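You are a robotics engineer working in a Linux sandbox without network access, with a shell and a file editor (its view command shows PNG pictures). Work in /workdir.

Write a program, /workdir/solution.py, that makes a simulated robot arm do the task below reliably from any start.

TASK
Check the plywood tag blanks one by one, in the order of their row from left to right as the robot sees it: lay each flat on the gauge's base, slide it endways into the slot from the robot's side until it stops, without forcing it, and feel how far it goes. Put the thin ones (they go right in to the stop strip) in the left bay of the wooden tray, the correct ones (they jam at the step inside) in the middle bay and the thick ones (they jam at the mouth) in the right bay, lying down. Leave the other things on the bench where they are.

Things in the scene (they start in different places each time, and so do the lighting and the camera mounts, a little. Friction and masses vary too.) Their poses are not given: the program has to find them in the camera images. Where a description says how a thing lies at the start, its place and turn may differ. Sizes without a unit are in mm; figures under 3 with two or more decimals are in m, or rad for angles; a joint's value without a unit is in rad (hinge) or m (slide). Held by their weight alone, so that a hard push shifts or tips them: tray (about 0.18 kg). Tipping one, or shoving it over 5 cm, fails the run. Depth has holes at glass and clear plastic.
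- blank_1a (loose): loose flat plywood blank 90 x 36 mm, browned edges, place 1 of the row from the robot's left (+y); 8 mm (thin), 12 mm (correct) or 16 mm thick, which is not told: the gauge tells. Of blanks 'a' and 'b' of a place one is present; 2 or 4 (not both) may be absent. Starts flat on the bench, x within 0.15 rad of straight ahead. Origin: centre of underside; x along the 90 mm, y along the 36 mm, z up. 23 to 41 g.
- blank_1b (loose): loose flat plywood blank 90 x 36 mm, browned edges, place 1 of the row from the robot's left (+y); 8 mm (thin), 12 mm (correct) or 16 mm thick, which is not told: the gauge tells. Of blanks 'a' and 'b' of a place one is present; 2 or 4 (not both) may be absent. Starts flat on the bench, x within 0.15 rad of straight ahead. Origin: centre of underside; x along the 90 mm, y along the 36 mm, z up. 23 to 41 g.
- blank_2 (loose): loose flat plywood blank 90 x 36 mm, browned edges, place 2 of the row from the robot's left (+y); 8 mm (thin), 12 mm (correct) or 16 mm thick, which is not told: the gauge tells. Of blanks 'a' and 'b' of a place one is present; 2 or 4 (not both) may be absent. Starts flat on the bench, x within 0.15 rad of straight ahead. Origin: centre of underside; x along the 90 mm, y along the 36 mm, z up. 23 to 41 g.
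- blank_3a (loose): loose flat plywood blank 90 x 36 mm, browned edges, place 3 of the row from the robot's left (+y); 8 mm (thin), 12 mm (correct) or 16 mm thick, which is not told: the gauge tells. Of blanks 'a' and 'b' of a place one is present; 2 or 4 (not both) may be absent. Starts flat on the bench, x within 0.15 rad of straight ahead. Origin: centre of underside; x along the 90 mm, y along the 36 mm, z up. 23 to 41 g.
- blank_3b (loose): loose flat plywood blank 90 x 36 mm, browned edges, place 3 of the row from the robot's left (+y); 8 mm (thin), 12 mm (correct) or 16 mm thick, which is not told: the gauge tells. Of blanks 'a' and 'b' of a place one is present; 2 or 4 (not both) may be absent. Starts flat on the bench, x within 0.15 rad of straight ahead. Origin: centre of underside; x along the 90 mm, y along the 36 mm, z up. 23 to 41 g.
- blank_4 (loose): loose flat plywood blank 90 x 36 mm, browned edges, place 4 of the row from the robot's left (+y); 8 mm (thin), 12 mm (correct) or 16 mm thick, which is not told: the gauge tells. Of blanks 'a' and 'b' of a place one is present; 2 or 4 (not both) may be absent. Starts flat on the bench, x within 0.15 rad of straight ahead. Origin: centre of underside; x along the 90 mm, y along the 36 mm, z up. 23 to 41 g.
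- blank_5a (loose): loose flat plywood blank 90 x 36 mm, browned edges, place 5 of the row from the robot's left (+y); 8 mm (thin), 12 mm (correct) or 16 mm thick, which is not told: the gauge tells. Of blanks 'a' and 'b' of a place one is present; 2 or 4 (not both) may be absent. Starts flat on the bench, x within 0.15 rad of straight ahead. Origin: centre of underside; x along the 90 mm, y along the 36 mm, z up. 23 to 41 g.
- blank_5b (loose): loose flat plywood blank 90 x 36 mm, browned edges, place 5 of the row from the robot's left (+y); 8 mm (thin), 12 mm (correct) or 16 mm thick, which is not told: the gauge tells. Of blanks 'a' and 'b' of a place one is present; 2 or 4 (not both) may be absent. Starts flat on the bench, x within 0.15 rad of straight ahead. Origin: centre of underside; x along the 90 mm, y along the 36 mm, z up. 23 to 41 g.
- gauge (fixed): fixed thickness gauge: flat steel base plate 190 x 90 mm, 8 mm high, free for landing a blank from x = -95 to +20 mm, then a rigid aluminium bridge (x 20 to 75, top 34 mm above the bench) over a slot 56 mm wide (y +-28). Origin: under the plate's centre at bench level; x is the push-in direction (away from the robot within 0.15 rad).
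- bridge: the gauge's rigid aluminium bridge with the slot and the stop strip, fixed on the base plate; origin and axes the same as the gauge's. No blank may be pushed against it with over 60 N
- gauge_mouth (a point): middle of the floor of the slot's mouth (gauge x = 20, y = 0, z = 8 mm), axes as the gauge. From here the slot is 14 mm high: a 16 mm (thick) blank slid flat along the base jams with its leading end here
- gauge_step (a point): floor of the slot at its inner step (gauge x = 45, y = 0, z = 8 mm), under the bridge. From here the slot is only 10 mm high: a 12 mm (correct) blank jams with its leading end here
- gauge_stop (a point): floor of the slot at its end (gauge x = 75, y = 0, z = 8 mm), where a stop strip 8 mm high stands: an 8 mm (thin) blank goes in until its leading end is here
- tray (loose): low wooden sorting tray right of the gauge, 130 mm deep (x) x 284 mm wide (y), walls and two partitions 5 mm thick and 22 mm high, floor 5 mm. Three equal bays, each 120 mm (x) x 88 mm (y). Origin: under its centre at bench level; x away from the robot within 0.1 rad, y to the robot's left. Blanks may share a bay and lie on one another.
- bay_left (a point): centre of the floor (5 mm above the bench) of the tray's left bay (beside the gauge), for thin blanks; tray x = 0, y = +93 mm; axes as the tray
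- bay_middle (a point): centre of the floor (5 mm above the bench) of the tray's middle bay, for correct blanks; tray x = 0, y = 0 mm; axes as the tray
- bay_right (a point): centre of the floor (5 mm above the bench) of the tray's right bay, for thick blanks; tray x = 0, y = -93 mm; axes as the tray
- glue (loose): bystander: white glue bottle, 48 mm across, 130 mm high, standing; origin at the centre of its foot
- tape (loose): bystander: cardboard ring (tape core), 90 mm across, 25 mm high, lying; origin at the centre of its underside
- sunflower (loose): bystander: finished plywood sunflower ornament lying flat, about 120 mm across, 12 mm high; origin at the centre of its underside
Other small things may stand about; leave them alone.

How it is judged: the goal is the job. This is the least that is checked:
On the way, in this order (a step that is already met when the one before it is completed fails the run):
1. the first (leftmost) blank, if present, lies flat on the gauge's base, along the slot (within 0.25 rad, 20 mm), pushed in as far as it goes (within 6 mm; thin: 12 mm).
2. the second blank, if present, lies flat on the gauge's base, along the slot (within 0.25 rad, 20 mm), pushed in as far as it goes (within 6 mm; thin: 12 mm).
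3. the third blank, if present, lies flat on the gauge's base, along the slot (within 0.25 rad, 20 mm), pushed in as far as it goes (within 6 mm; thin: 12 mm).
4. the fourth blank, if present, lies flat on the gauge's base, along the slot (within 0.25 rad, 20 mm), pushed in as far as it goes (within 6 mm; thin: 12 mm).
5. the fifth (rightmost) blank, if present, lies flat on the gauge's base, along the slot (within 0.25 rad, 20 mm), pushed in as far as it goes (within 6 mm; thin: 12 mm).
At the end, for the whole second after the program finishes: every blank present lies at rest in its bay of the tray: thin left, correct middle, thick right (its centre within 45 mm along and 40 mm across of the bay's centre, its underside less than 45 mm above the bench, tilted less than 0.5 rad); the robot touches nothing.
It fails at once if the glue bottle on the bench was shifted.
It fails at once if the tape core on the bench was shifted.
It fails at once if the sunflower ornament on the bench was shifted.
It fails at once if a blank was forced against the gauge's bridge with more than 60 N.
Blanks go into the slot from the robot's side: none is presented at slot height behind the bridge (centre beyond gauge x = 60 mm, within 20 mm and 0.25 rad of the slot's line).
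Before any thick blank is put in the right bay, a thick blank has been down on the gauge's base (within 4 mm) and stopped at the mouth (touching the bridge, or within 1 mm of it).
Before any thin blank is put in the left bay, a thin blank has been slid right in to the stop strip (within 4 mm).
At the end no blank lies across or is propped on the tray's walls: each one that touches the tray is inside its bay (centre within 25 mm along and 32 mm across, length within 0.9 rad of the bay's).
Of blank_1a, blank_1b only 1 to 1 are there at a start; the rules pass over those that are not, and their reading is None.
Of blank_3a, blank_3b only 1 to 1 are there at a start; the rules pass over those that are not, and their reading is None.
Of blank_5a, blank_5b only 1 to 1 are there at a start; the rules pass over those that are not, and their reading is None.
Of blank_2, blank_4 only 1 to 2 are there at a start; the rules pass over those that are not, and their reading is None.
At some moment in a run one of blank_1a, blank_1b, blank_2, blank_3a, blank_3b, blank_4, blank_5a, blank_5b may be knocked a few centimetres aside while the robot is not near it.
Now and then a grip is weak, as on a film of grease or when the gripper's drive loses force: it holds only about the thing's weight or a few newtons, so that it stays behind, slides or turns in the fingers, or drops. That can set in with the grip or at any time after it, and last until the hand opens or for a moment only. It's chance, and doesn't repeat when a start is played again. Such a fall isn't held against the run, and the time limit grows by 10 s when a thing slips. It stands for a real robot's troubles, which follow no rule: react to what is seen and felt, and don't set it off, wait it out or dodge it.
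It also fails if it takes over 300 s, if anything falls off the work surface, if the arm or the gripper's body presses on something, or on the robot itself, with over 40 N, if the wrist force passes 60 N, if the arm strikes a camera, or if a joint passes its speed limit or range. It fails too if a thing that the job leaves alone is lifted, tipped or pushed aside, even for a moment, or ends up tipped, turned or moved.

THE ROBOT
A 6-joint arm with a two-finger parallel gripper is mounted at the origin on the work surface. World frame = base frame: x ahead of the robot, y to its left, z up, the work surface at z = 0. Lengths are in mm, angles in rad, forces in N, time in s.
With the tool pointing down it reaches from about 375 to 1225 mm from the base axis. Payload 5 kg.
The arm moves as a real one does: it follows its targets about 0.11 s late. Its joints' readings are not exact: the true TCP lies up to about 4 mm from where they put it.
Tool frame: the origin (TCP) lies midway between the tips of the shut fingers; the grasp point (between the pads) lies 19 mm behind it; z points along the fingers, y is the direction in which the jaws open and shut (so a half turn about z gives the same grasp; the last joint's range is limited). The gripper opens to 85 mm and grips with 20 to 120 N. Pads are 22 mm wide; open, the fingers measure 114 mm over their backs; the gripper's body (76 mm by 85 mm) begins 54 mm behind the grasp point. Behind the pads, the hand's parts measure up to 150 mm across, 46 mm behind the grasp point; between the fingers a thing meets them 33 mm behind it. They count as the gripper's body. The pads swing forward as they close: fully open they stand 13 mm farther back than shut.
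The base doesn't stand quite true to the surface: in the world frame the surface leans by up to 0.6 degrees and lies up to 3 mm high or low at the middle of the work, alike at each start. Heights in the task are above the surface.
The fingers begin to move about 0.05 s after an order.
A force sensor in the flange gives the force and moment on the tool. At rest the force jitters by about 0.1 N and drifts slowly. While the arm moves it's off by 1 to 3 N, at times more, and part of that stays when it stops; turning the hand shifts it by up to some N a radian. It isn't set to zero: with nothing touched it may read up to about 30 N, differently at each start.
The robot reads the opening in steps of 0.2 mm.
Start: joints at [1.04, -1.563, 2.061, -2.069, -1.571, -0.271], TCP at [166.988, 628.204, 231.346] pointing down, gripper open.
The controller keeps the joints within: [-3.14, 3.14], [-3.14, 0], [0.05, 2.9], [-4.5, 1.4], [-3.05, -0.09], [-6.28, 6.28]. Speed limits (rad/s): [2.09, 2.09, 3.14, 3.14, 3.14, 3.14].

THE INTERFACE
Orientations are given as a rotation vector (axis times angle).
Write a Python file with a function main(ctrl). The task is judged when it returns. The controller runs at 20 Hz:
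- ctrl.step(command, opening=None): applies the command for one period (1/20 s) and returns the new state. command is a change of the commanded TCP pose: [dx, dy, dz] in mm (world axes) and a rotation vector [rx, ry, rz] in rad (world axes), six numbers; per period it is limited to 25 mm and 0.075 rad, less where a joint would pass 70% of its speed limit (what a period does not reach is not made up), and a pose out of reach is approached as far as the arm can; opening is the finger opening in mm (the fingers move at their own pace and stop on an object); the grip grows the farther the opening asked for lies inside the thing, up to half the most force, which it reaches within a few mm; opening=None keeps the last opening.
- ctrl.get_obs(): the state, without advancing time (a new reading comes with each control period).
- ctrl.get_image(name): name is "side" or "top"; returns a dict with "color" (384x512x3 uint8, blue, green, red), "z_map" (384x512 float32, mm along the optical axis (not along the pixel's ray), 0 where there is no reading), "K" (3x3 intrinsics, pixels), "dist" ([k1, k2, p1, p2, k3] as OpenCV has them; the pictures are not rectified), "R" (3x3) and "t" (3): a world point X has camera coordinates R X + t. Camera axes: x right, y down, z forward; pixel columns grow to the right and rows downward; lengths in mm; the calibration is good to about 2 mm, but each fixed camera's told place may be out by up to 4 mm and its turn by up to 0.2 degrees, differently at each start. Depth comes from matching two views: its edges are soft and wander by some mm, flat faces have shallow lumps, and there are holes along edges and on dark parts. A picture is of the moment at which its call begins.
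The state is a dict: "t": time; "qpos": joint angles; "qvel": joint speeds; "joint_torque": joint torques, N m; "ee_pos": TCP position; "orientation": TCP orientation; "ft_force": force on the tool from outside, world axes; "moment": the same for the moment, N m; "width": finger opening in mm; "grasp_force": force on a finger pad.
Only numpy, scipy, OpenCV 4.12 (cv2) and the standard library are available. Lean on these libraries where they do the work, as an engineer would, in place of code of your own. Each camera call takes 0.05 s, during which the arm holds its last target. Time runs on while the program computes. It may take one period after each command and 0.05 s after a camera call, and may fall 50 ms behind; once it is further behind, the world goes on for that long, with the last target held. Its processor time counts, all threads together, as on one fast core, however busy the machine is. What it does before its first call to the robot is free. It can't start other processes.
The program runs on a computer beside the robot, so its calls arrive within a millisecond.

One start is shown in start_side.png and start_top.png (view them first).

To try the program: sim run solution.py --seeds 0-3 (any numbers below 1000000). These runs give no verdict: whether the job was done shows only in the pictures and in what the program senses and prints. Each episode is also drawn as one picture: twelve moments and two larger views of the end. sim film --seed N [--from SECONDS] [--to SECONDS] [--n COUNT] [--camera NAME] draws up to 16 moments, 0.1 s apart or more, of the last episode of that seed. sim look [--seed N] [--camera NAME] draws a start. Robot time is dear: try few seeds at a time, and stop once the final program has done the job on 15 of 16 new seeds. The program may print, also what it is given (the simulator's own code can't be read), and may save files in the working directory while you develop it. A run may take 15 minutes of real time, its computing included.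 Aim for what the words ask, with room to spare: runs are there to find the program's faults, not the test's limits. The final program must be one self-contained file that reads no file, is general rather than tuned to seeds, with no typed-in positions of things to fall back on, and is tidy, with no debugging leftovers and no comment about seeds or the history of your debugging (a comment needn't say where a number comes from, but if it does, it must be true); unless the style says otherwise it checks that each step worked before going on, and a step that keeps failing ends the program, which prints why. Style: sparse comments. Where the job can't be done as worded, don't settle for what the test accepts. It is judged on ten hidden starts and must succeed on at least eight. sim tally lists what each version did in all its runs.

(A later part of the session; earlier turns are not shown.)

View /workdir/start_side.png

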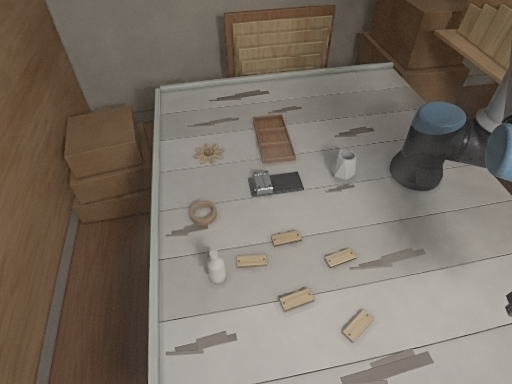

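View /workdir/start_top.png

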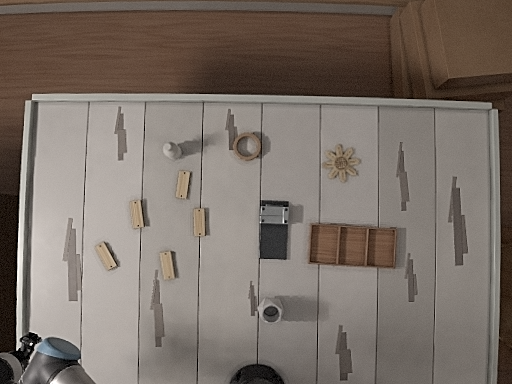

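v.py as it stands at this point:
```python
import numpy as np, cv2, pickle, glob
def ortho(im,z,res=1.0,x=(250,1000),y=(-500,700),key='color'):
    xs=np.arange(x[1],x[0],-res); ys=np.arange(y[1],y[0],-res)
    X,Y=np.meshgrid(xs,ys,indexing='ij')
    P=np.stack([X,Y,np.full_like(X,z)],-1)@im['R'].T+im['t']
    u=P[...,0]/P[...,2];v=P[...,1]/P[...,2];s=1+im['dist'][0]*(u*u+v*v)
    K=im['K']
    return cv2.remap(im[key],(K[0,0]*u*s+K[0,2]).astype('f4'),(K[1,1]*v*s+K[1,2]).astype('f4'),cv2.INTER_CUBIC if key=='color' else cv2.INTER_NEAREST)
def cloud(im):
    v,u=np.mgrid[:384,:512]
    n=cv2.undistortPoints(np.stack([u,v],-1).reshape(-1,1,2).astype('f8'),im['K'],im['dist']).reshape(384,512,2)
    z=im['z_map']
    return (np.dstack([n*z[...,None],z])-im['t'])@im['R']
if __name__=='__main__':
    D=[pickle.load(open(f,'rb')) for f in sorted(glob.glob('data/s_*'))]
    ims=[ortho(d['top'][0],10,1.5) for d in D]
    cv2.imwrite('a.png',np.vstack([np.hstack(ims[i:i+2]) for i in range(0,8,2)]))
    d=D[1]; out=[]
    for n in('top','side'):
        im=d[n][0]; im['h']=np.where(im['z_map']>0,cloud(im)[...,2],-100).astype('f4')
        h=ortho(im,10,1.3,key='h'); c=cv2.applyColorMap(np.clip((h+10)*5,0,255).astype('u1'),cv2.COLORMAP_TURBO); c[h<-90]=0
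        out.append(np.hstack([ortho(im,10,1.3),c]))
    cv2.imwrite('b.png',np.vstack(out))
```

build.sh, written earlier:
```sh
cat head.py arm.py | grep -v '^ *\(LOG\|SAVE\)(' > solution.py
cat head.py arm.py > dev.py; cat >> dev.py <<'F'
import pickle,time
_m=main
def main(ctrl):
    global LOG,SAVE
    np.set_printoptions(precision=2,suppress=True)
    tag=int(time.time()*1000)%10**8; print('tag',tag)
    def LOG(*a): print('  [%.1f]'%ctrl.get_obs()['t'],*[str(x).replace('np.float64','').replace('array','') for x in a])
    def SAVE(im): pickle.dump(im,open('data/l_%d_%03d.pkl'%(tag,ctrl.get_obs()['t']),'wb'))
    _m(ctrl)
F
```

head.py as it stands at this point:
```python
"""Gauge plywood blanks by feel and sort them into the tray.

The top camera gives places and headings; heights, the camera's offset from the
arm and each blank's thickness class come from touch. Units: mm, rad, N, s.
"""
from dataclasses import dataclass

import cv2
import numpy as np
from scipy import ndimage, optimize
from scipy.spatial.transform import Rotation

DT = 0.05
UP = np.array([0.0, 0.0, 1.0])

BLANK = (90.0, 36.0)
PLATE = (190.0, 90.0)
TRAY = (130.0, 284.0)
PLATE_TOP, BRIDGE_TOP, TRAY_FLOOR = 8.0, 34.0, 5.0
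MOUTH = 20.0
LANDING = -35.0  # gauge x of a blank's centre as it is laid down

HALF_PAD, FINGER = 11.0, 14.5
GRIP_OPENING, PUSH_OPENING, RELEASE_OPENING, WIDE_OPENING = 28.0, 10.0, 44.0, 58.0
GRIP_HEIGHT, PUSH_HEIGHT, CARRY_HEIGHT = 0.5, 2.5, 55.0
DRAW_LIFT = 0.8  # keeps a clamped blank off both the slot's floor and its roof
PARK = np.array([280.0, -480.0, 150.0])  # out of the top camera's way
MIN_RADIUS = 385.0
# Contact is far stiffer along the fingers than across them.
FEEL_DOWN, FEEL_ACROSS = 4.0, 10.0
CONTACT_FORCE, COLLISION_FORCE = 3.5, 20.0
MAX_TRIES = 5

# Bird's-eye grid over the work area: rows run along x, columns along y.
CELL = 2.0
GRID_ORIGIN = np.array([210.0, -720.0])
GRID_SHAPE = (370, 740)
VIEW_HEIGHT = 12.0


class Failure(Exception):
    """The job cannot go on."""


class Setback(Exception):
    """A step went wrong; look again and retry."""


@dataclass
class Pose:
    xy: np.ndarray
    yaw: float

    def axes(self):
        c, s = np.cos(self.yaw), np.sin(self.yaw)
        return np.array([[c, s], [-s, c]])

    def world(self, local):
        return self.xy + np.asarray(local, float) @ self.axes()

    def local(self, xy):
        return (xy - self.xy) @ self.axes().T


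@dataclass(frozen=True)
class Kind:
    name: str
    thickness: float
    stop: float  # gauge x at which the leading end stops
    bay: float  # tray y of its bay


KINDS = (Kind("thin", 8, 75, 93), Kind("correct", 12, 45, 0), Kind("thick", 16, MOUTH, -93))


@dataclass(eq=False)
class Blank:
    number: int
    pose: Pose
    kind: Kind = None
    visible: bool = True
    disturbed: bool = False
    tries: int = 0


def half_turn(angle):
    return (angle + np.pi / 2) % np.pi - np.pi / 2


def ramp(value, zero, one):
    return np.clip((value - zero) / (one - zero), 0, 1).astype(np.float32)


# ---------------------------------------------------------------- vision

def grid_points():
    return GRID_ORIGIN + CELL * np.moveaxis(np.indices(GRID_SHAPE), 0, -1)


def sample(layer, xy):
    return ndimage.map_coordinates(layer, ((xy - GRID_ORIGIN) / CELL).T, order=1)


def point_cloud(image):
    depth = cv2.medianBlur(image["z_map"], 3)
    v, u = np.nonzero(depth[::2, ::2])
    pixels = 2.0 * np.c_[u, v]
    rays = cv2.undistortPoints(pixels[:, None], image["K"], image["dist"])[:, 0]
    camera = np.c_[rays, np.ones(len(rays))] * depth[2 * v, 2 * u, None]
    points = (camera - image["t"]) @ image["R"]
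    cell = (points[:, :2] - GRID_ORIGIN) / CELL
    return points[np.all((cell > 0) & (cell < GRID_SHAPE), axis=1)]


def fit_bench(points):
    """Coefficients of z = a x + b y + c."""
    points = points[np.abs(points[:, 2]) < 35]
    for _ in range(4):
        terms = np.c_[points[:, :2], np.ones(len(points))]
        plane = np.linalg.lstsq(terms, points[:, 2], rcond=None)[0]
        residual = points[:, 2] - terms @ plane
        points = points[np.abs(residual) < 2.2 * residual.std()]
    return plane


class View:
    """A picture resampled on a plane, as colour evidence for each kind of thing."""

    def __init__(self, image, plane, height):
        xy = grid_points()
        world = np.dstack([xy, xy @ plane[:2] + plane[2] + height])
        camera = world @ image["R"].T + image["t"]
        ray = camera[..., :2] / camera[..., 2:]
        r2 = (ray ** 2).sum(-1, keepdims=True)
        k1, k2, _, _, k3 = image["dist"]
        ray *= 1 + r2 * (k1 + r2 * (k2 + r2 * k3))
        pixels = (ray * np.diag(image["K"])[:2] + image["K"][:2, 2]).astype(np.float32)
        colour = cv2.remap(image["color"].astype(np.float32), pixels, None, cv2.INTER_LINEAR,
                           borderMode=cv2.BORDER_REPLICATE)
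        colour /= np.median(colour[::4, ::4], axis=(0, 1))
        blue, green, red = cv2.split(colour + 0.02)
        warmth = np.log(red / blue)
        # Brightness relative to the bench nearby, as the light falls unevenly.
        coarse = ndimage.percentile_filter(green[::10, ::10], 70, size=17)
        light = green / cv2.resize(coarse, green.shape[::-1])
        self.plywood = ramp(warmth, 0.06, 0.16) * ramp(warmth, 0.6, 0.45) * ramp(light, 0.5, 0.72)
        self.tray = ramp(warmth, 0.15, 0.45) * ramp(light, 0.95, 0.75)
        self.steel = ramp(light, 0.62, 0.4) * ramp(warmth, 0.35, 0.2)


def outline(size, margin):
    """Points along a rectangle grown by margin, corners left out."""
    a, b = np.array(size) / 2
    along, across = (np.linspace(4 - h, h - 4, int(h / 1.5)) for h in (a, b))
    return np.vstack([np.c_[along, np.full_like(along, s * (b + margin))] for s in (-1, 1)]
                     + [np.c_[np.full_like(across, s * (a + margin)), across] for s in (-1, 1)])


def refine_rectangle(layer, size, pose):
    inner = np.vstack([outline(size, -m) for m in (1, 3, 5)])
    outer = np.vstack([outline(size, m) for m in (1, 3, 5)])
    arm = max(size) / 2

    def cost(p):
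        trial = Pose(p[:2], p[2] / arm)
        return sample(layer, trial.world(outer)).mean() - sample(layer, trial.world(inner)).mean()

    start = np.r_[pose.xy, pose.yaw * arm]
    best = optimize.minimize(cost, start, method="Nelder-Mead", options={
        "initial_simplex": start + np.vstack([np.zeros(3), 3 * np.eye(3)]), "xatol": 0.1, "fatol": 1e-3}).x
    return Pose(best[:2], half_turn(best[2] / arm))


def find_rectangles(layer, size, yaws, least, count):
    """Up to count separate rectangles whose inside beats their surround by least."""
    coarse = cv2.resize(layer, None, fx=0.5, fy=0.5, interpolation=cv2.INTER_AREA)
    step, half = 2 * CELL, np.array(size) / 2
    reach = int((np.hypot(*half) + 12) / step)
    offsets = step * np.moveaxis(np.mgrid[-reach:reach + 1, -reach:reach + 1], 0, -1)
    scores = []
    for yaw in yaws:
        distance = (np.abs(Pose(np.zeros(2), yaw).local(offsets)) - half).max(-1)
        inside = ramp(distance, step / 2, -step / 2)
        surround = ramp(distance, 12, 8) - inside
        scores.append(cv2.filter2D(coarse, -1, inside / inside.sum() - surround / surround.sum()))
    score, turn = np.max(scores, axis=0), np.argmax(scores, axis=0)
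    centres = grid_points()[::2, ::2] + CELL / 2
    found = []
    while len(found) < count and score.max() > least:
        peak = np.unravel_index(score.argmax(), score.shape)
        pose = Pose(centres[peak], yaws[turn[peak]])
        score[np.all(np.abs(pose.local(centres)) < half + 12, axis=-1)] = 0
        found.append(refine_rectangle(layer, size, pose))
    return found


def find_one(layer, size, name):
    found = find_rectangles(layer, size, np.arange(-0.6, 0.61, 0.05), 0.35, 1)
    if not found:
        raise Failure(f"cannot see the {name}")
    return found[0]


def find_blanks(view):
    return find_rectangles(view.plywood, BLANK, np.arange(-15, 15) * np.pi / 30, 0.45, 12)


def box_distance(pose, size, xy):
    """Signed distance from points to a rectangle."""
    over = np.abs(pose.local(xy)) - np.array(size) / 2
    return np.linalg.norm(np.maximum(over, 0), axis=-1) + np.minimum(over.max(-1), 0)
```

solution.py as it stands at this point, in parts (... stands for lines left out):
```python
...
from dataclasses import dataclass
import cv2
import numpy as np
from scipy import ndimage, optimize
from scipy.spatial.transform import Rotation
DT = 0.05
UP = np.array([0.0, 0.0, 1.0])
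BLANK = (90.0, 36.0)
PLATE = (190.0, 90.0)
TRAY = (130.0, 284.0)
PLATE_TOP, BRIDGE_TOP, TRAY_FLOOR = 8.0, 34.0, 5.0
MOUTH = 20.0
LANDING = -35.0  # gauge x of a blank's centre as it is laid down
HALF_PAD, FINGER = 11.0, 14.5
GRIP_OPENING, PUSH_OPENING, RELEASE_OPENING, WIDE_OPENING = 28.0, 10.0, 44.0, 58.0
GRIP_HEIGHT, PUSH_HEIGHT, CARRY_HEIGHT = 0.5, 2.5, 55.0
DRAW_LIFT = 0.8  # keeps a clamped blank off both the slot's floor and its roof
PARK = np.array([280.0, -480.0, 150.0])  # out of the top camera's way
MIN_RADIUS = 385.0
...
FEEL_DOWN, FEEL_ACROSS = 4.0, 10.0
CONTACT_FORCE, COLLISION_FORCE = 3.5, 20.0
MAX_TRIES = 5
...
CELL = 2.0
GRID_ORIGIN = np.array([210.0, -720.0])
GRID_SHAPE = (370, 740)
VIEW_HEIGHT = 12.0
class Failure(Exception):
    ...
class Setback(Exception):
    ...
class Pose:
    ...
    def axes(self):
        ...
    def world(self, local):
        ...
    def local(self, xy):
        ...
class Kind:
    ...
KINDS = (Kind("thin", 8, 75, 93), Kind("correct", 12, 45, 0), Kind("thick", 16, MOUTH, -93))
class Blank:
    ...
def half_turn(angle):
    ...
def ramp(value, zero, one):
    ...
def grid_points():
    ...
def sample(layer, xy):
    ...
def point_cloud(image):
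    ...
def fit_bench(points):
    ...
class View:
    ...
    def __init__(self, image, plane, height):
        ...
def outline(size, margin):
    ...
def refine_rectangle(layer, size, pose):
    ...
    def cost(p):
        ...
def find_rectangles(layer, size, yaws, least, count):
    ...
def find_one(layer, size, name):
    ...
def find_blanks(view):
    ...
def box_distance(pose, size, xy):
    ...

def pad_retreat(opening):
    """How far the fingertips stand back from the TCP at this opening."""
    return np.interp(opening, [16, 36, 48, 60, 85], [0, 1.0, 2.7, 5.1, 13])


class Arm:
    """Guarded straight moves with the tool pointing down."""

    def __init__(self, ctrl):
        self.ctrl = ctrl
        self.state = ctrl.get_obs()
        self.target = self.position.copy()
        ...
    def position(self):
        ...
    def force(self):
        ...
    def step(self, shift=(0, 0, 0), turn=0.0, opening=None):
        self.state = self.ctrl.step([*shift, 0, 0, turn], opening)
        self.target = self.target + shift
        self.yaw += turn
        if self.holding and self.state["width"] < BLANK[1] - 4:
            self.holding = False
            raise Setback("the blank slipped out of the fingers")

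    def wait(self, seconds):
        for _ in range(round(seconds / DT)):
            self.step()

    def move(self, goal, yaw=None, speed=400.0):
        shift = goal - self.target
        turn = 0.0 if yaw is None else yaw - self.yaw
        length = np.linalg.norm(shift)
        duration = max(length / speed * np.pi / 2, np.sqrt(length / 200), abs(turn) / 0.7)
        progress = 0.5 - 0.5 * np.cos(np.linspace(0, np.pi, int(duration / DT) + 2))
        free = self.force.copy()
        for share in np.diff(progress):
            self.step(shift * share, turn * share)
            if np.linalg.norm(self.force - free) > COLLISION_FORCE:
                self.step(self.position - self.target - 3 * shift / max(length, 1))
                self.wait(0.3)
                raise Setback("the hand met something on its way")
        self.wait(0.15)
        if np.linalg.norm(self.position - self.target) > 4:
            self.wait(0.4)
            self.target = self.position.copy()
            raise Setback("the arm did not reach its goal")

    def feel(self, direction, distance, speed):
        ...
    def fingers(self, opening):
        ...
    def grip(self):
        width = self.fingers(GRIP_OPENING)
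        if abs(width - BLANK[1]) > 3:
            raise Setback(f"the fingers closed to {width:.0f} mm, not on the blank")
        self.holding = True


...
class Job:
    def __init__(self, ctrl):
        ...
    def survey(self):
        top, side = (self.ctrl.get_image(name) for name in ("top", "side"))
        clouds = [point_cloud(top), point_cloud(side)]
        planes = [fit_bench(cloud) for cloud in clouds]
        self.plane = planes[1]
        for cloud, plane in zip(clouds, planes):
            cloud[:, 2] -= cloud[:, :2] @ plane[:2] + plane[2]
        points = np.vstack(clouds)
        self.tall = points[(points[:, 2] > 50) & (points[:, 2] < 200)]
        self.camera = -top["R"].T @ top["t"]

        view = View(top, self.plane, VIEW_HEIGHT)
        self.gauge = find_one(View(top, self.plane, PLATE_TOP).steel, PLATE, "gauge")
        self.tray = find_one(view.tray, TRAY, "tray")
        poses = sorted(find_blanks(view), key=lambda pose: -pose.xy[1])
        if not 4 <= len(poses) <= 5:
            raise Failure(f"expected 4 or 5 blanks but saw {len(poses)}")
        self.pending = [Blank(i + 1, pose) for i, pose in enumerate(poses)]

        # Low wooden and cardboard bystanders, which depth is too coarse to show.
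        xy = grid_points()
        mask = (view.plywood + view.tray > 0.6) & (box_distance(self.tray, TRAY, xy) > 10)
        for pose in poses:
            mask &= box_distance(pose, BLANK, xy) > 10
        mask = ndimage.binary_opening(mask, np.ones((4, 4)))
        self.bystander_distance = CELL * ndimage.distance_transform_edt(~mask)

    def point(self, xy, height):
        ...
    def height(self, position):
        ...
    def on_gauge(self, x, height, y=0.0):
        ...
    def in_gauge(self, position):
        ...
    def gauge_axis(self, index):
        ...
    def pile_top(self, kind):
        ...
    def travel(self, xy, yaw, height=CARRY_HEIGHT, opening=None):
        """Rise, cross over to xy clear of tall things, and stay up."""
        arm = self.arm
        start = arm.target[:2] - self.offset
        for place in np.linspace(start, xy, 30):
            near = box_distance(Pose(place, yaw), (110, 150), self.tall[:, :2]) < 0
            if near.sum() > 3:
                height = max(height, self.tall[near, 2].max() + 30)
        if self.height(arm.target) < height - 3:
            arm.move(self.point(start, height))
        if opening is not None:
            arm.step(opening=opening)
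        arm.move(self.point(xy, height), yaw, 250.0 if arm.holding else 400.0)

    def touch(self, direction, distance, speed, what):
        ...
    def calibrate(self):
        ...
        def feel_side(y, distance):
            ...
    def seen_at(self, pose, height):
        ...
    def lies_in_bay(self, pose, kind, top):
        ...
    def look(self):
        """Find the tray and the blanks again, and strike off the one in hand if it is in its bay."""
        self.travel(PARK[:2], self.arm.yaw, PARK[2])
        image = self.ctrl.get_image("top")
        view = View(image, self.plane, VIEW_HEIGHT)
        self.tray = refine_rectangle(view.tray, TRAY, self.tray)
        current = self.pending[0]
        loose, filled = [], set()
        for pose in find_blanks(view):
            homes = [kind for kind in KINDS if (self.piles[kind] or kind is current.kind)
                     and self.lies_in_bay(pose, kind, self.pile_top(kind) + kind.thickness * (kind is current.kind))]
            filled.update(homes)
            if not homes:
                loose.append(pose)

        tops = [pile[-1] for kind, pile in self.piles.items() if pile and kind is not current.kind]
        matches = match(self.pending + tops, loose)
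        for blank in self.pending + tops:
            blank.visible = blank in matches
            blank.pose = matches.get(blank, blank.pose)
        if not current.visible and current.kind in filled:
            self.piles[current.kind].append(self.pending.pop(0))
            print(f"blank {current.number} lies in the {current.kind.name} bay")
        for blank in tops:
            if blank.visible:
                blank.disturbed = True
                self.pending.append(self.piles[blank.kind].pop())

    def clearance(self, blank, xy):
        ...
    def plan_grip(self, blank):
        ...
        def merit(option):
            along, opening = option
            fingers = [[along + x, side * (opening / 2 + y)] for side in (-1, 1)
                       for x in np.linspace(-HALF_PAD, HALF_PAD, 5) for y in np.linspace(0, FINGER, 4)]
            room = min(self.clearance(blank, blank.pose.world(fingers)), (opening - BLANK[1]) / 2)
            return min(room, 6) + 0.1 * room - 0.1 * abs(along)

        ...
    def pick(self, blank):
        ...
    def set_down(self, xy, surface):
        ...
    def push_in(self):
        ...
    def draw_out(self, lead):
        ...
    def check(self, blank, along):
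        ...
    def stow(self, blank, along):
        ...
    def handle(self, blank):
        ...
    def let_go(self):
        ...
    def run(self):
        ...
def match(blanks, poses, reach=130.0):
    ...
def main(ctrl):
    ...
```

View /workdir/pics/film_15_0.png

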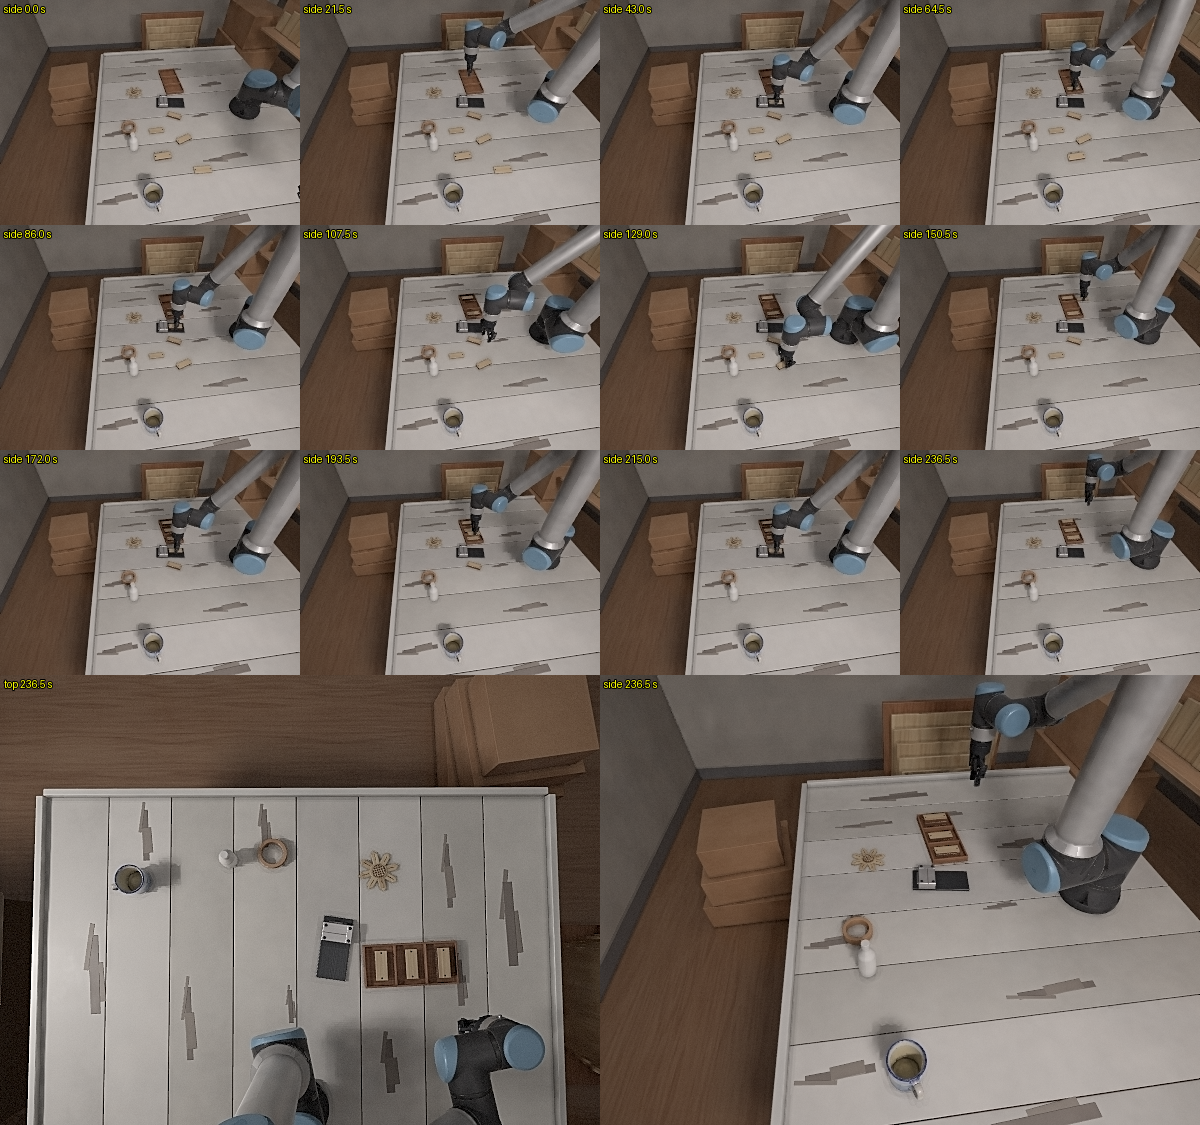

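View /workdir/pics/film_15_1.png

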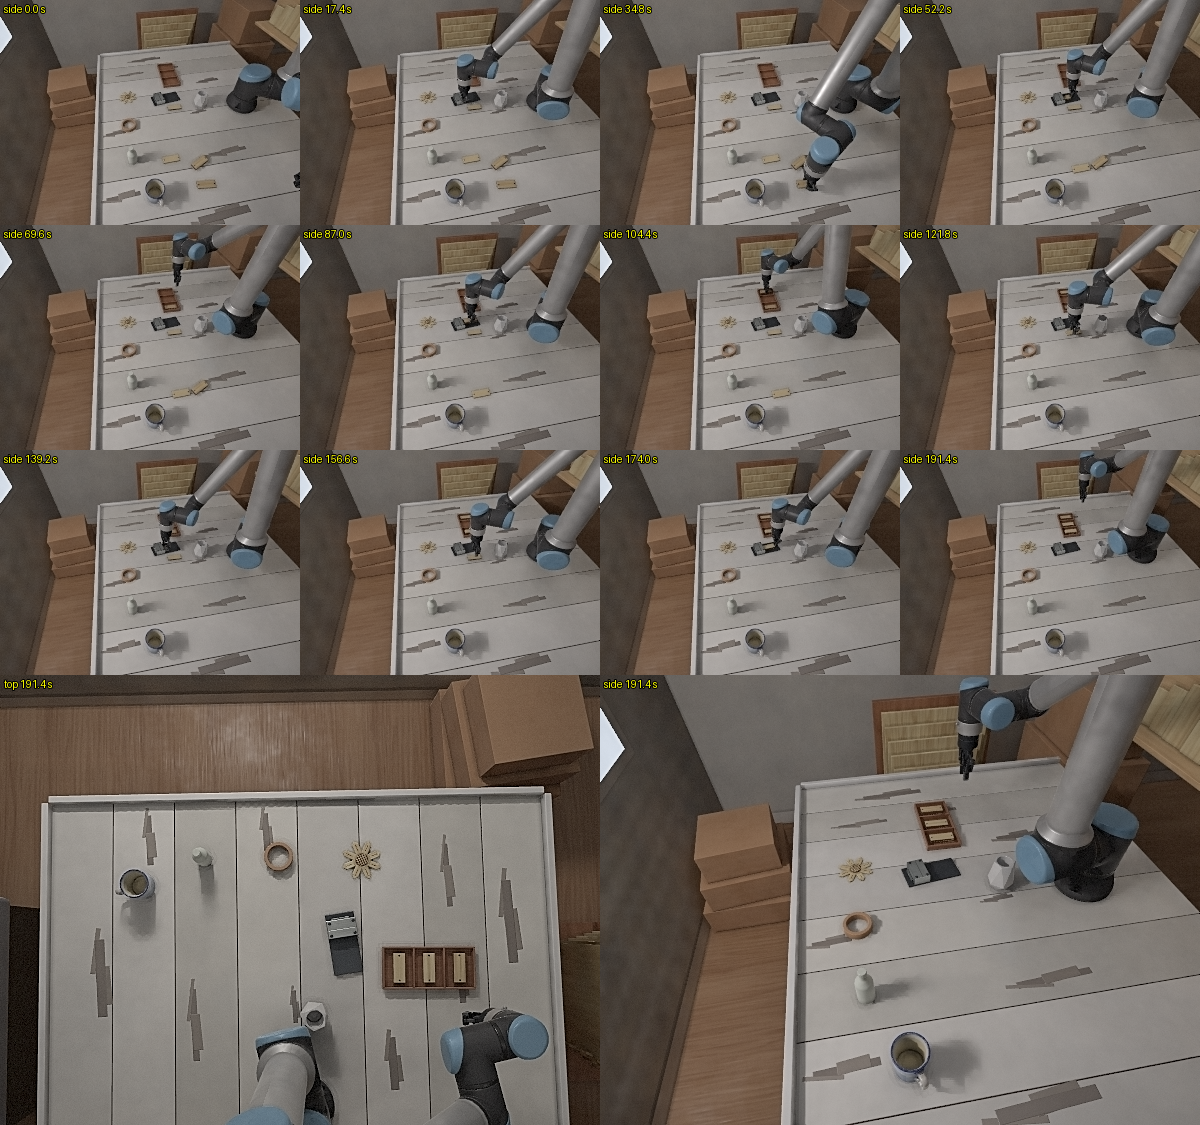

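```bash
cd /workdir; cat > t2.py <<'E'
from head import *
import pickle,glob
from v import ortho
for f in sorted(glob.glob('data/s_*')):
    d=pickle.load(open(f,'rb'))
    for n in('side','top'):
        c=point_cloud(d[n][0]); pl=fit_bench(c); c[:,2]-=c[:,:2]@pl[:2]+pl[2]
        m=(np.hypot(c[:,0]-280,c[:,1]+30)<110)&(c[:,2]>40)
        if m.sum()>5: print(n,c[m].min(0).round(),c[m].max(0).round(),np.percentile(c[m,2],90).round())
fs=sorted(glob.glob('data/l_22279130*'))
ims=[pickle.load(open(f,'rb')) for f in fs]
d=pickle.load(open(sorted(glob.glob('data/s_*'))[2],'rb'))
cv2.imwrite('a.png',np.hstack([ortho(i,60,.6,(150,400),(-180,120)) for i in (d['top'][0],ims[0],ims[-1])]))
for f in sorted(glob.glob('data/l_2227*')):
    im=pickle.load(open(f,'rb')); v=View(im,np.array([.007,.001,-5]),12)
    bl=find_rectangles(v.plywood, BLANK, np.arange(-15, 15) * np.pi / 30, 0.25, 12)
    print(f,[(int(b.xy[0]),int(b.xy[1]),round(float(sample(v.plywood,b.world(np.vstack([outline(BLANK,-m) for m in(3,8,13)]))).mean()-sample(v.plywood,b.world(outline(BLANK,5))).mean()),2)) for b in bl])
cv2.imwrite('b.png',np.vstack([v.plywood[::-1,::-1],v.tray[::-1,::-1]])*255)
E
python3 t2.py
```

View /workdir/a.png

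View /workdir/b.png

```text
side [226. -90.  42.] [316.   4. 101.] 96.0
top [235. -71.  41.] [308.   0.  90.] 80.0
side [239. -87.  40.] [312.  -1. 101.] 96.0
top [237. -79.  41.] [311.  -3.  93.] 89.0
side [ 212. -113.   43.] [311.   0. 105.] 97.0
top [227. -79.  40.] [305.  -3.  86.] 79.0
side [235. -69.  40.] [313.   0.  97.] 93.0
top [242. -80.  40.] [311.   2.  97.] 87.0
side [ 242. -111.   41.] [310.  -1. 100.] 95.0
top [233. -77.  43.] [314.  -1.  84.] 79.0
data/l_22279130_024.pkl [(427, 490, 0.9), (561, 328, 0.87), (448, -31, 0.89), (420, 379, 0.82), (777, -178, 0.4), (712, -204, 0.4), (732, -157, 0.35), (743, 62, 0.38), (769, 96, 0.36), (792, 69, 0.35)]
data/l_22279130_070.pkl [(410, -295, 0.98), (524, 388, 0.93), (448, -31, 0.89), (420, 379, 0.82), (777, -178, 0.4), (730, -224, 0.38), (713, -174, 0.42), (743, 62, 0.38), (769, 96, 0.37), (792, 70, 0.36)]
data/l_22279130_108.pkl [(407, -483, 0.98), (410, -295, 0.98), (524, 388, 0.91), (448, -31, 0.89), (776, -178, 0.39), (718, -201, 0.45), (732, -157, 0.35), (743, 62, 0.38), (769, 96, 0.37), (792, 69, 0.36)]
data/l_22279130_154.pkl [(407, -483, 0.98), (410, -297, 0.98), (448, -31, 0.89), (777, -178, 0.4), (712, -205, 0.4), (732, -157, 0.35), (743, 62, 0.38), (769, 96, 0.36), (792, 71, 0.36)]
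data/l_22279130_190.pkl [(407, -483, 0.98), (410, -297, 0.98), (408, -389, 0.99), (776, -178, 0.39), (730, -225, 0.38), (713, -174, 0.42), (743, 63, 0.39), (768, 96, 0.36), (792, 69, 0.36)]
data/l_22279141_022.pkl [(611, 109, 0.89), (604, 285, 0.91), (480, 10, 0.96), (463, 191, 0.9), (417, 382, 0.82), (709, -222, 0.44), (698, -284, 0.43), (753, -242, 0.37), (775, 52, 0.4), (745, 84, 0.37), (803, 79, 0.32)]
data/l_22279141_067.pkl [(427, -253, 0.99), (611, 109, 0.89), (533, 297, 0.93), (480, 10, 0.95), (463, 191, 0.9), (709, -222, 0.44), (697, -284, 0.41), (749, -271, 0.43), (774, 52, 0.39), (745, 86, 0.36)]
data/l_22279141_105.pkl [(427, -253, 0.99), (435, -441, 0.99), (611, 109, 0.89), (480, 10, 0.96), (463, 191, 0.9), (709, -222, 0.43), (697, -285, 0.42), (753, -243, 0.39), (774, 51, 0.39), (745, 86, 0.37)]
data/l_22279141_119.pkl [(427, -253, 0.99), (435, -441, 0.99), (611, 108, 0.89), (480, 10, 0.95), (462, 192, 0.89), (709, -222, 0.44), (698, -284, 0.43), (753, -243, 0.4), (774, 51, 0.4), (745, 84, 0.37)]
data/l_22279141_158.pkl [(430, -347, 0.99), (427, -253, 0.99), (435, -441, 0.99), (611, 108, 0.9), (480, 10, 0.95), (698, -284, 0.43), (709, -221, 0.44), (748, -271, 0.43), (777, 52, 0.38), (745, 84, 0.37)]
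data/l_22279141_201.pkl [(426, -254, 0.99), (430, -347, 0.99), (435, -441, 0.99), (480, 10, 0.95), (698, -284, 0.43), (709, -221, 0.43), (753, -242, 0.4), (774, 51, 0.39), (745, 84, 0.37)]
data/l_22279141_235.pkl [(426, -254, 0.99), (430, -347, 0.99), (434, -446, 0.99), (709, -222, 0.44), (698, -283, 0.44), (748, -271, 0.43), (774, 51, 0.38), (745, 84, 0.37)]
[ WARN:0@2.501] global loadsave.cpp:1063 imwrite_ Unsupported depth image for selected encoder is fallbacked to CV_8U.
```

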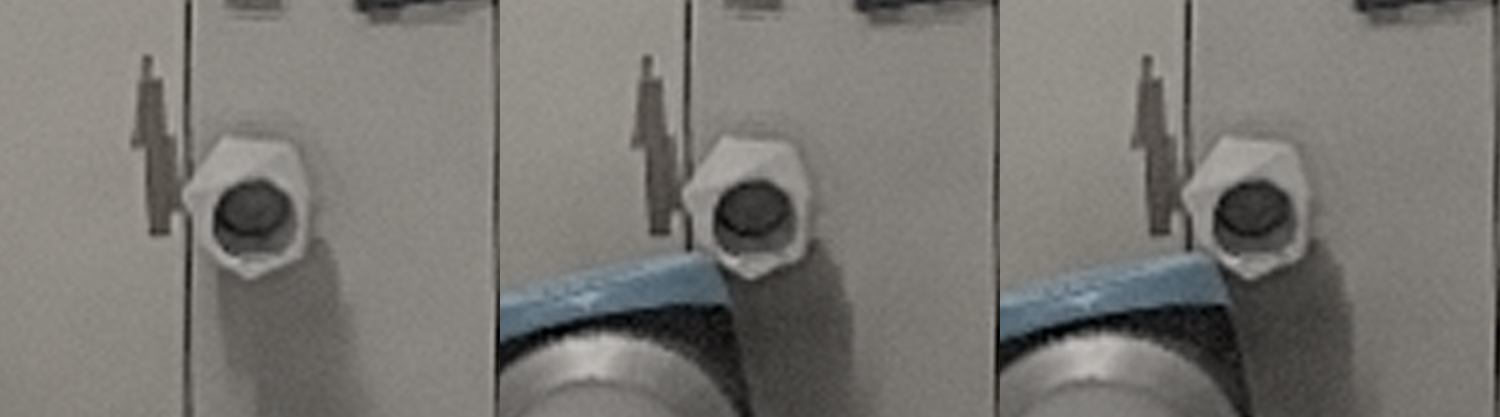

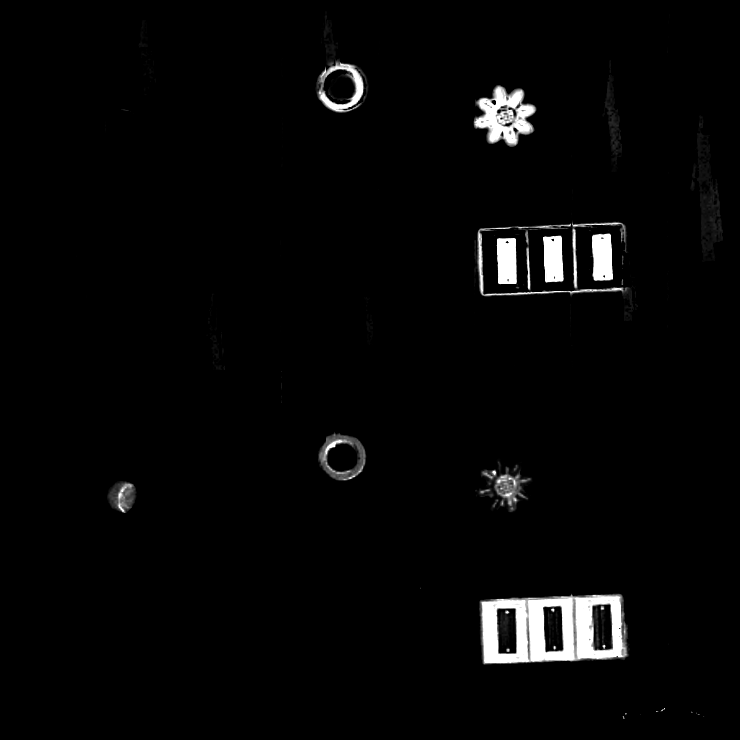

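```bash
cd /workdir; python3 - <<'E'
s=open('arm.py').read()
def R(a,b):
    global s
    assert s.count(a)==1,a
    s=s.replace(a,b)
R('''speed=400.0):
        shift''','''speed=400.0, bow=(0, 0, 0)):
        shift''')
R('''        for share in np.diff(progress):
            self.step(shift * share, turn * share)
''','''        for share, swerve in zip(np.diff(progress), np.diff(np.sin(np.pi * progress))):
            self.step(shift * share + np.multiply(bow, swerve), turn * share)
''')
R('"""Guarded straight moves','"""Guarded moves')
R('''        for place in np.linspace(start, xy, 30):
            near = box_distance(Pose(place, yaw), (110, 150), self.tall[:, :2]) < 0
''','''        share = np.linspace(0, 1, 41)[:, None]
        line, swerve = start + share * (xy - start), np.sin(np.pi * share)
        # Bow outward where the straight line would pass too near the base.
        radii = np.linalg.norm(line, axis=1)
        k = radii.argmin()
        bow = line[k] * max(MIN_RADIUS / radii[k] - 1, 0) / swerve[k] if 8 < k < 32 else np.zeros(2)
        for place in line + swerve * bow:
            near = box_distance(Pose(place, yaw), HAND, self.tall[:, :2]) < 20
''')
R("max() + 30)","max() + 40)")
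R("250.0 if arm.holding else 400.0)","250.0 if arm.holding else 400.0, np.r_[bow, 0])")
R('''        clouds = [point_cloud(top), point_cloud(side)]
        planes = [fit_bench(cloud) for cloud in clouds]
        self.plane = planes[1]
        for cloud, plane in zip(clouds, planes):
            cloud[:, 2] -= cloud[:, :2] @ plane[:2] + plane[2]
        points = np.vstack(clouds)
''','''        self.plane = fit_bench(point_cloud(side))
        points = point_cloud(top)
        points[:, 2] -= np.c_[points[:, :2], np.ones(len(points))] @ fit_bench(points)
''')
R("sorted(find_blanks(view), key","sorted(find_blanks(view.plywood, 0.56), key")
R("for pose in find_blanks(view):","for pose in find_blanks(view.plywood * (self.bystander_distance > 6), 0.4):")
R('''            return min(room, 6) + 0.1 * room - 0.1 * abs(along)
''','''            hand = Pose(blank.pose.world([along, 0]), blank.pose.yaw)
            room = box_distance(hand, HAND, self.tall[:, :2]).min(initial=room)
            return min(room, 6) + 0.1 * room - 0.1 * abs(along)
''')
R('self.state["width"] < BLANK[1] - 4','self.state["width"] < BLANK[1] - 5')
R("abs(width - BLANK[1]) > 3","abs(width - BLANK[1]) > 4")
R('''        LOG("pregrip", self.force)
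''','')
R('''        LOG("grip", width, round(self.state["grasp_force"]), self.force)
''','''        LOG("grip", round(width, 1), round(self.state["grasp_force"])) if self.state["grasp_force"] < 50 else 0
''')
R("for k in filled], self.tray)","for k in filled])")
R("left[1] - right[1], self.gauge, self.tray)","left[1] - right[1], self.gauge.xy, self.tray.xy, self.tall[:, 2].max())")
open('arm.py','w').write(s)
s=open('head.py').read()
R("def find_blanks(view):\n    return find_rectangles(view.plywood, BLANK, np.arange(-15, 15) * np.pi / 30, 0.45, 12)","def find_blanks(layer, least):\n    return find_rectangles(layer, BLANK, np.arange(-15, 15) * np.pi / 30, least, 12)")
R("= 28.0, 10.0","= 27.0, 10.0")
R("HALF_PAD, FINGER = 11.0, 14.5\n","HALF_PAD, FINGER = 11.0, 14.5\nHAND = (85.0, 145.0)\n")
open('head.py','w').write(s)
E
cat > t3.py <<'E'
from head import *
import pickle,glob
for f in sorted(glob.glob('data/s_*')):
    d=pickle.load(open(f,'rb')); v=View(d['top'][0],np.array([.007,.001,-5]),12)
    print([len(find_blanks(v.plywood,t)) for t in (.3,.35,.4,.45,.5,.56,.6,.65,.7,.75)])
E
python3 t3.py; sh build.sh; sim run dev.py --seeds 2-5
```

```text
[9, 8, 8, 5, 5, 5, 5, 5, 5, 5]
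[10, 8, 6, 5, 5, 5, 5, 5, 5, 4]
[9, 7, 5, 4, 4, 4, 4, 4, 4, 4]
[8, 8, 7, 4, 4, 4, 4, 4, 4, 4]
[9, 6, 4, 4, 4, 4, 4, 3, 3, 3]
[8, 8, 6, 4, 4, 4, 4, 4, 4, 4]
[9, 8, 7, 4, 4, 4, 4, 4, 4, 4]
[8, 8, 8, 5, 5, 5, 5, 5, 5, 5]
seed 2: ran (218.43 s, 1.08 s of it while the program computed)
  peaks (forces smoothed over 0.04 s; joint_speed as a share of its limit): {'wrist_N': 23.81, 'joint_speed': 0.51}
  printed:
    tag 22536496
      [19.4] calib [-4.34 -2.58] 2.447835073182631 113.68552959341042 [477.85 -95.47] [ 437.22 -334.01] 121.80956316353563
      [22.2] look [(([416., 341.]), (-0.0)), (([504., 133.]), (-0.45)), (([501., 219.]), (0.09)), (([655., 100.]), (-0.22)), (([446.,  65.]), (-0.18))] []
      [31.6] pick 0 58.0 -0.3
      [41.3] set False 0.8
    blank 1 went 24.9 mm into the slot: correct
      [60.1] set False 1.4
      [62.5] look [(([503., 134.]), (-0.44)), (([501., 219.]), (0.09)), (([655., 100.]), (-0.22)), (([418., 104.]), (-0.18))] ['correct']
    blank 1 lies in the correct bay
      [71.5] pick 0 58.0 -0.5
      [80.9] set False -1.0
    blank 2 went -0.2 mm into the slot: thick
      [97.1] set False 1.6
      [99.3] look [(([503., 134.]), (-0.45)), (([655., 100.]), (-0.23)), (([418., 103.]), (-0.18))] ['thick', 'correct']
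    blank 2 lies in the thick bay
      [107.9] pick 0 58.0 -0.4
      [116.3] set False 1.0
    blank 3 went 24.9 mm into the slot: correct
      [134.9] set False 1.4
      [137.2] look [(([656., 100.]), (-0.23)), (([417., 104.]), (-0.19))] ['thick', 'correct']
    blank 3 lies in the correct bay
      [146.1] pick 0 58.0 -0.7
      [154.8] set False 0.9
    blank 4 went 55.1 mm into the slot: thin
      [177.5] set False 1.1
      [180.0] look [(([418., 104.]), (-0.19))] ['thick', 'correct', 'thin']
    blank 4 lies in the thin bay
      [188.4] pick 0 58.0 -0.2
      [196.6] set False 0.8
    blank 5 went 24.8 mm into the slot: correct
      [214.8] set False 1.5
      [217.1] look [] ['thick', 'correct', 'thin']
    blank 5 lies in the correct bay
    all blanks are sorted
seed 3: ran (184.66 s, 0.96 s of it while the program computed)
  peaks (forces smoothed over 0.04 s; joint_speed as a share of its limit): {'wrist_N': 19.92, 'joint_speed': 0.5}
  printed:
    tag 22536440
      [18.6] calib [0.94 4.52] 3.817570460523955 114.13351450296199 [528.     8.09] [ 458.74 -234.33] 119.16323623287293
      [21.8] look [(([411., 188.]), (0.3)), (([530., 244.]), (0.41)), (([613., 338.]), (0.12)), (([449., 302.]), (0.13))] []
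      [31.0] pick 0 58.0 1.3
      [40.2] set False 0.7
    blank 1 went 24.9 mm into the slot: correct
      [59.7] set False 0.0
      [62.2] look [(([530., 244.]), (0.41)), (([449., 304.]), (0.08)), (([386., 258.]), (0.19))] ['correct']
    blank 1 lies in the correct bay
      [71.4] pick 0 58.0 1.0
      [79.4] set False 4.4
    blank 2 went 24.9 mm into the slot: correct
      [98.5] set False 0.1
      [101.1] look [(([530., 244.]), (0.41)), (([387., 258.]), (0.19))] ['correct']
    blank 2 lies in the correct bay
      [109.9] pick 0 58.0 0.9
      [118.3] set False 0.9
    blank 3 went 54.9 mm into the slot: thin
      [143.4] set False 0.3
      [146.3] look [(([387., 258.]), (0.19))] ['correct', 'thin']
    blank 3 lies in the thin bay
      [155.3] pick 0 58.0 0.8
      [164.0] set False 0.7
    blank 4 went -0.2 mm into the slot: thick
      [180.9] set False -0.2
      [183.4] look [] ['correct', 'thin', 'thick']
    blank 4 lies in the thick bay
    all blanks are sorted
seed 4: ran (245.79 s, 1.24 s of it while the program computed)
  peaks (forces smoothed over 0.04 s; joint_speed as a share of its limit): {'wrist_N': 19.14, 'joint_speed': 0.51}
  printed:
    tag 22536307
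      [20.2] calib [ 4.83 -0.85] 4.054386482208088 114.07771387353469 [ 548.1  -180.17] [ 459.29 -432.6 ] 112.0186126740714
      [22.9] look [(([395., 293.]), (0.32)), (([472., 489.]), (-0.19)), (([494., 167.]), (0.62)), (([645., 230.]), (0.36)), (([556., 335.]), (-0.07))] []
      [33.2] pick 0 58.0 -1.5
      [44.3] set False 0.9
    blank 1 went 24.9 mm into the slot: correct
      [63.4] set False 1.5
      [65.7] look [(([395., 294.]), (0.32)), (([494., 167.]), (0.62)), (([645., 230.]), (0.36)), (([555., 335.]), (-0.07))] ['correct']
    blank 1 lies in the correct bay
      [75.3] pick 0 58.0 -1.1
      [85.5] set False 0.8
    blank 2 went -0.1 mm into the slot: thick
    blank 2: the blank slipped out of the fingers
      [92.5] at [ 518. -177.   31.]
      [95.5] look [(([395., 294.]), (0.32)), (([494., 167.]), (0.62)), (([ 514., -175.]), (-0.15)), (([645., 231.]), (0.36))] ['correct']
      [106.9] pick 0 58.0 8.0
      [117.2] set False 2.1
      [119.5] look [(([395., 294.]), (0.32)), (([494., 167.]), (0.62)), (([645., 231.]), (0.36))] ['thick', 'correct']
    blank 2 lies in the thick bay
      [129.2] pick 0 58.0 -1.6
      [139.2] set False 0.8
    blank 3 went 25.1 mm into the slot: correct
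      [158.6] set False 1.5
      [160.9] look [(([494., 167.]), (0.62)), (([645., 231.]), (0.35))] ['thick', 'correct']
    blank 3 lies in the correct bay
      [170.2] pick 0 58.0 -0.6
      [179.8] set False 1.0
    blank 4 went 55.2 mm into the slot: thin
      [202.7] set False 1.3
      [205.2] look [(([494., 167.]), (0.62))] ['thick', 'thin', 'correct']
    blank 4 lies in the thin bay
      [214.1] pick 0 58.0 -0.9
      [223.7] set False -1.1
    blank 5 went 25.1 mm into the slot: correct
      [242.2] set False 1.6
      [244.5] look [] ['thick', 'thin', 'correct']
    blank 5 lies in the correct bay
    all blanks are sorted
seed 5: ran (221.53 s, 1.23 s of it while the program computed)
  peaks (forces smoothed over 0.04 s; joint_speed as a share of its limit): {'wrist_N': 21.76, 'joint_speed': 0.51}
  printed:
    tag 22536324
      [20.3] calib [ 2.9  -3.08] 2.6594899422599525 113.73807880803653 [531.35 -95.67] [ 406.65 -356.14] 186.12131370104825
      [23.2] look [(([456., 537.]), (-0.0)), (([598., 323.]), (-0.36)), (([414.,  83.]), (-0.2)), (([576., 160.]), (-0.12))] []
      [33.8] pick 0 58.0 -0.5
      [44.6] set False 0.9
    blank 1 went 55.2 mm into the slot: thin
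      [67.8] set False 1.1
      [70.2] look [(([430.,  43.]), (-0.2)), (([598., 323.]), (-0.36)), (([576., 159.]), (-0.12))] ['thin']
    blank 1 lies in the thin bay
      [79.7] pick 0 58.0 -0.3
      [89.3] set False 0.9
    blank 2 went -0.1 mm into the slot: thick
    blank 2: the blank slipped out of the fingers
      [96.2] at [499. -97.  31.]
      [99.5] look [(([497., -93.]), (-0.06)), (([430.,  43.]), (-0.19)), (([576., 160.]), (-0.12))] ['thin']
      [111.0] pick 0 58.0 8.0
      [121.7] set False 1.6
      [123.8] look [(([430.,  43.]), (-0.2)), (([576., 160.]), (-0.12))] ['thick', 'thin']
    blank 2 lies in the thick bay
      [132.7] pick 0 58.0 -0.3
      [141.3] set False 0.8
    blank 3 went 55.2 mm into the slot: thin
    blank 3: the blank slipped out of the fingers
      [156.1] at [499. -97.  31.]
      [159.3] look [(([497., -92.]), (-0.07)), (([430.,  43.]), (-0.19))] ['thick', 'thin']
      [170.8] pick 0 58.0 8.0
      [180.1] set False 1.2
      [182.5] look [(([430.,  43.]), (-0.19))] ['thick', 'thin']
    blank 3 lies in the thin bay
      [190.7] pick 0 58.0 -0.3
      [198.7] set False 0.8
    blank 4 went 25.1 mm into the slot: correct
      [218.0] set False 1.3
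      [220.2] look [] ['thick', 'thin', 'correct']
    blank 4 lies in the correct bay
    all blanks are sorted
seed 2 drawn, picture: /workdir/pics/film_19_2.png
seed 3 drawn, picture: /workdir/pics/film_19_3.png
seed 4 drawn, picture: /workdir/pics/film_19_4.png
seed 5 drawn, picture: /workdir/pics/film_19_5.png
4 run
```

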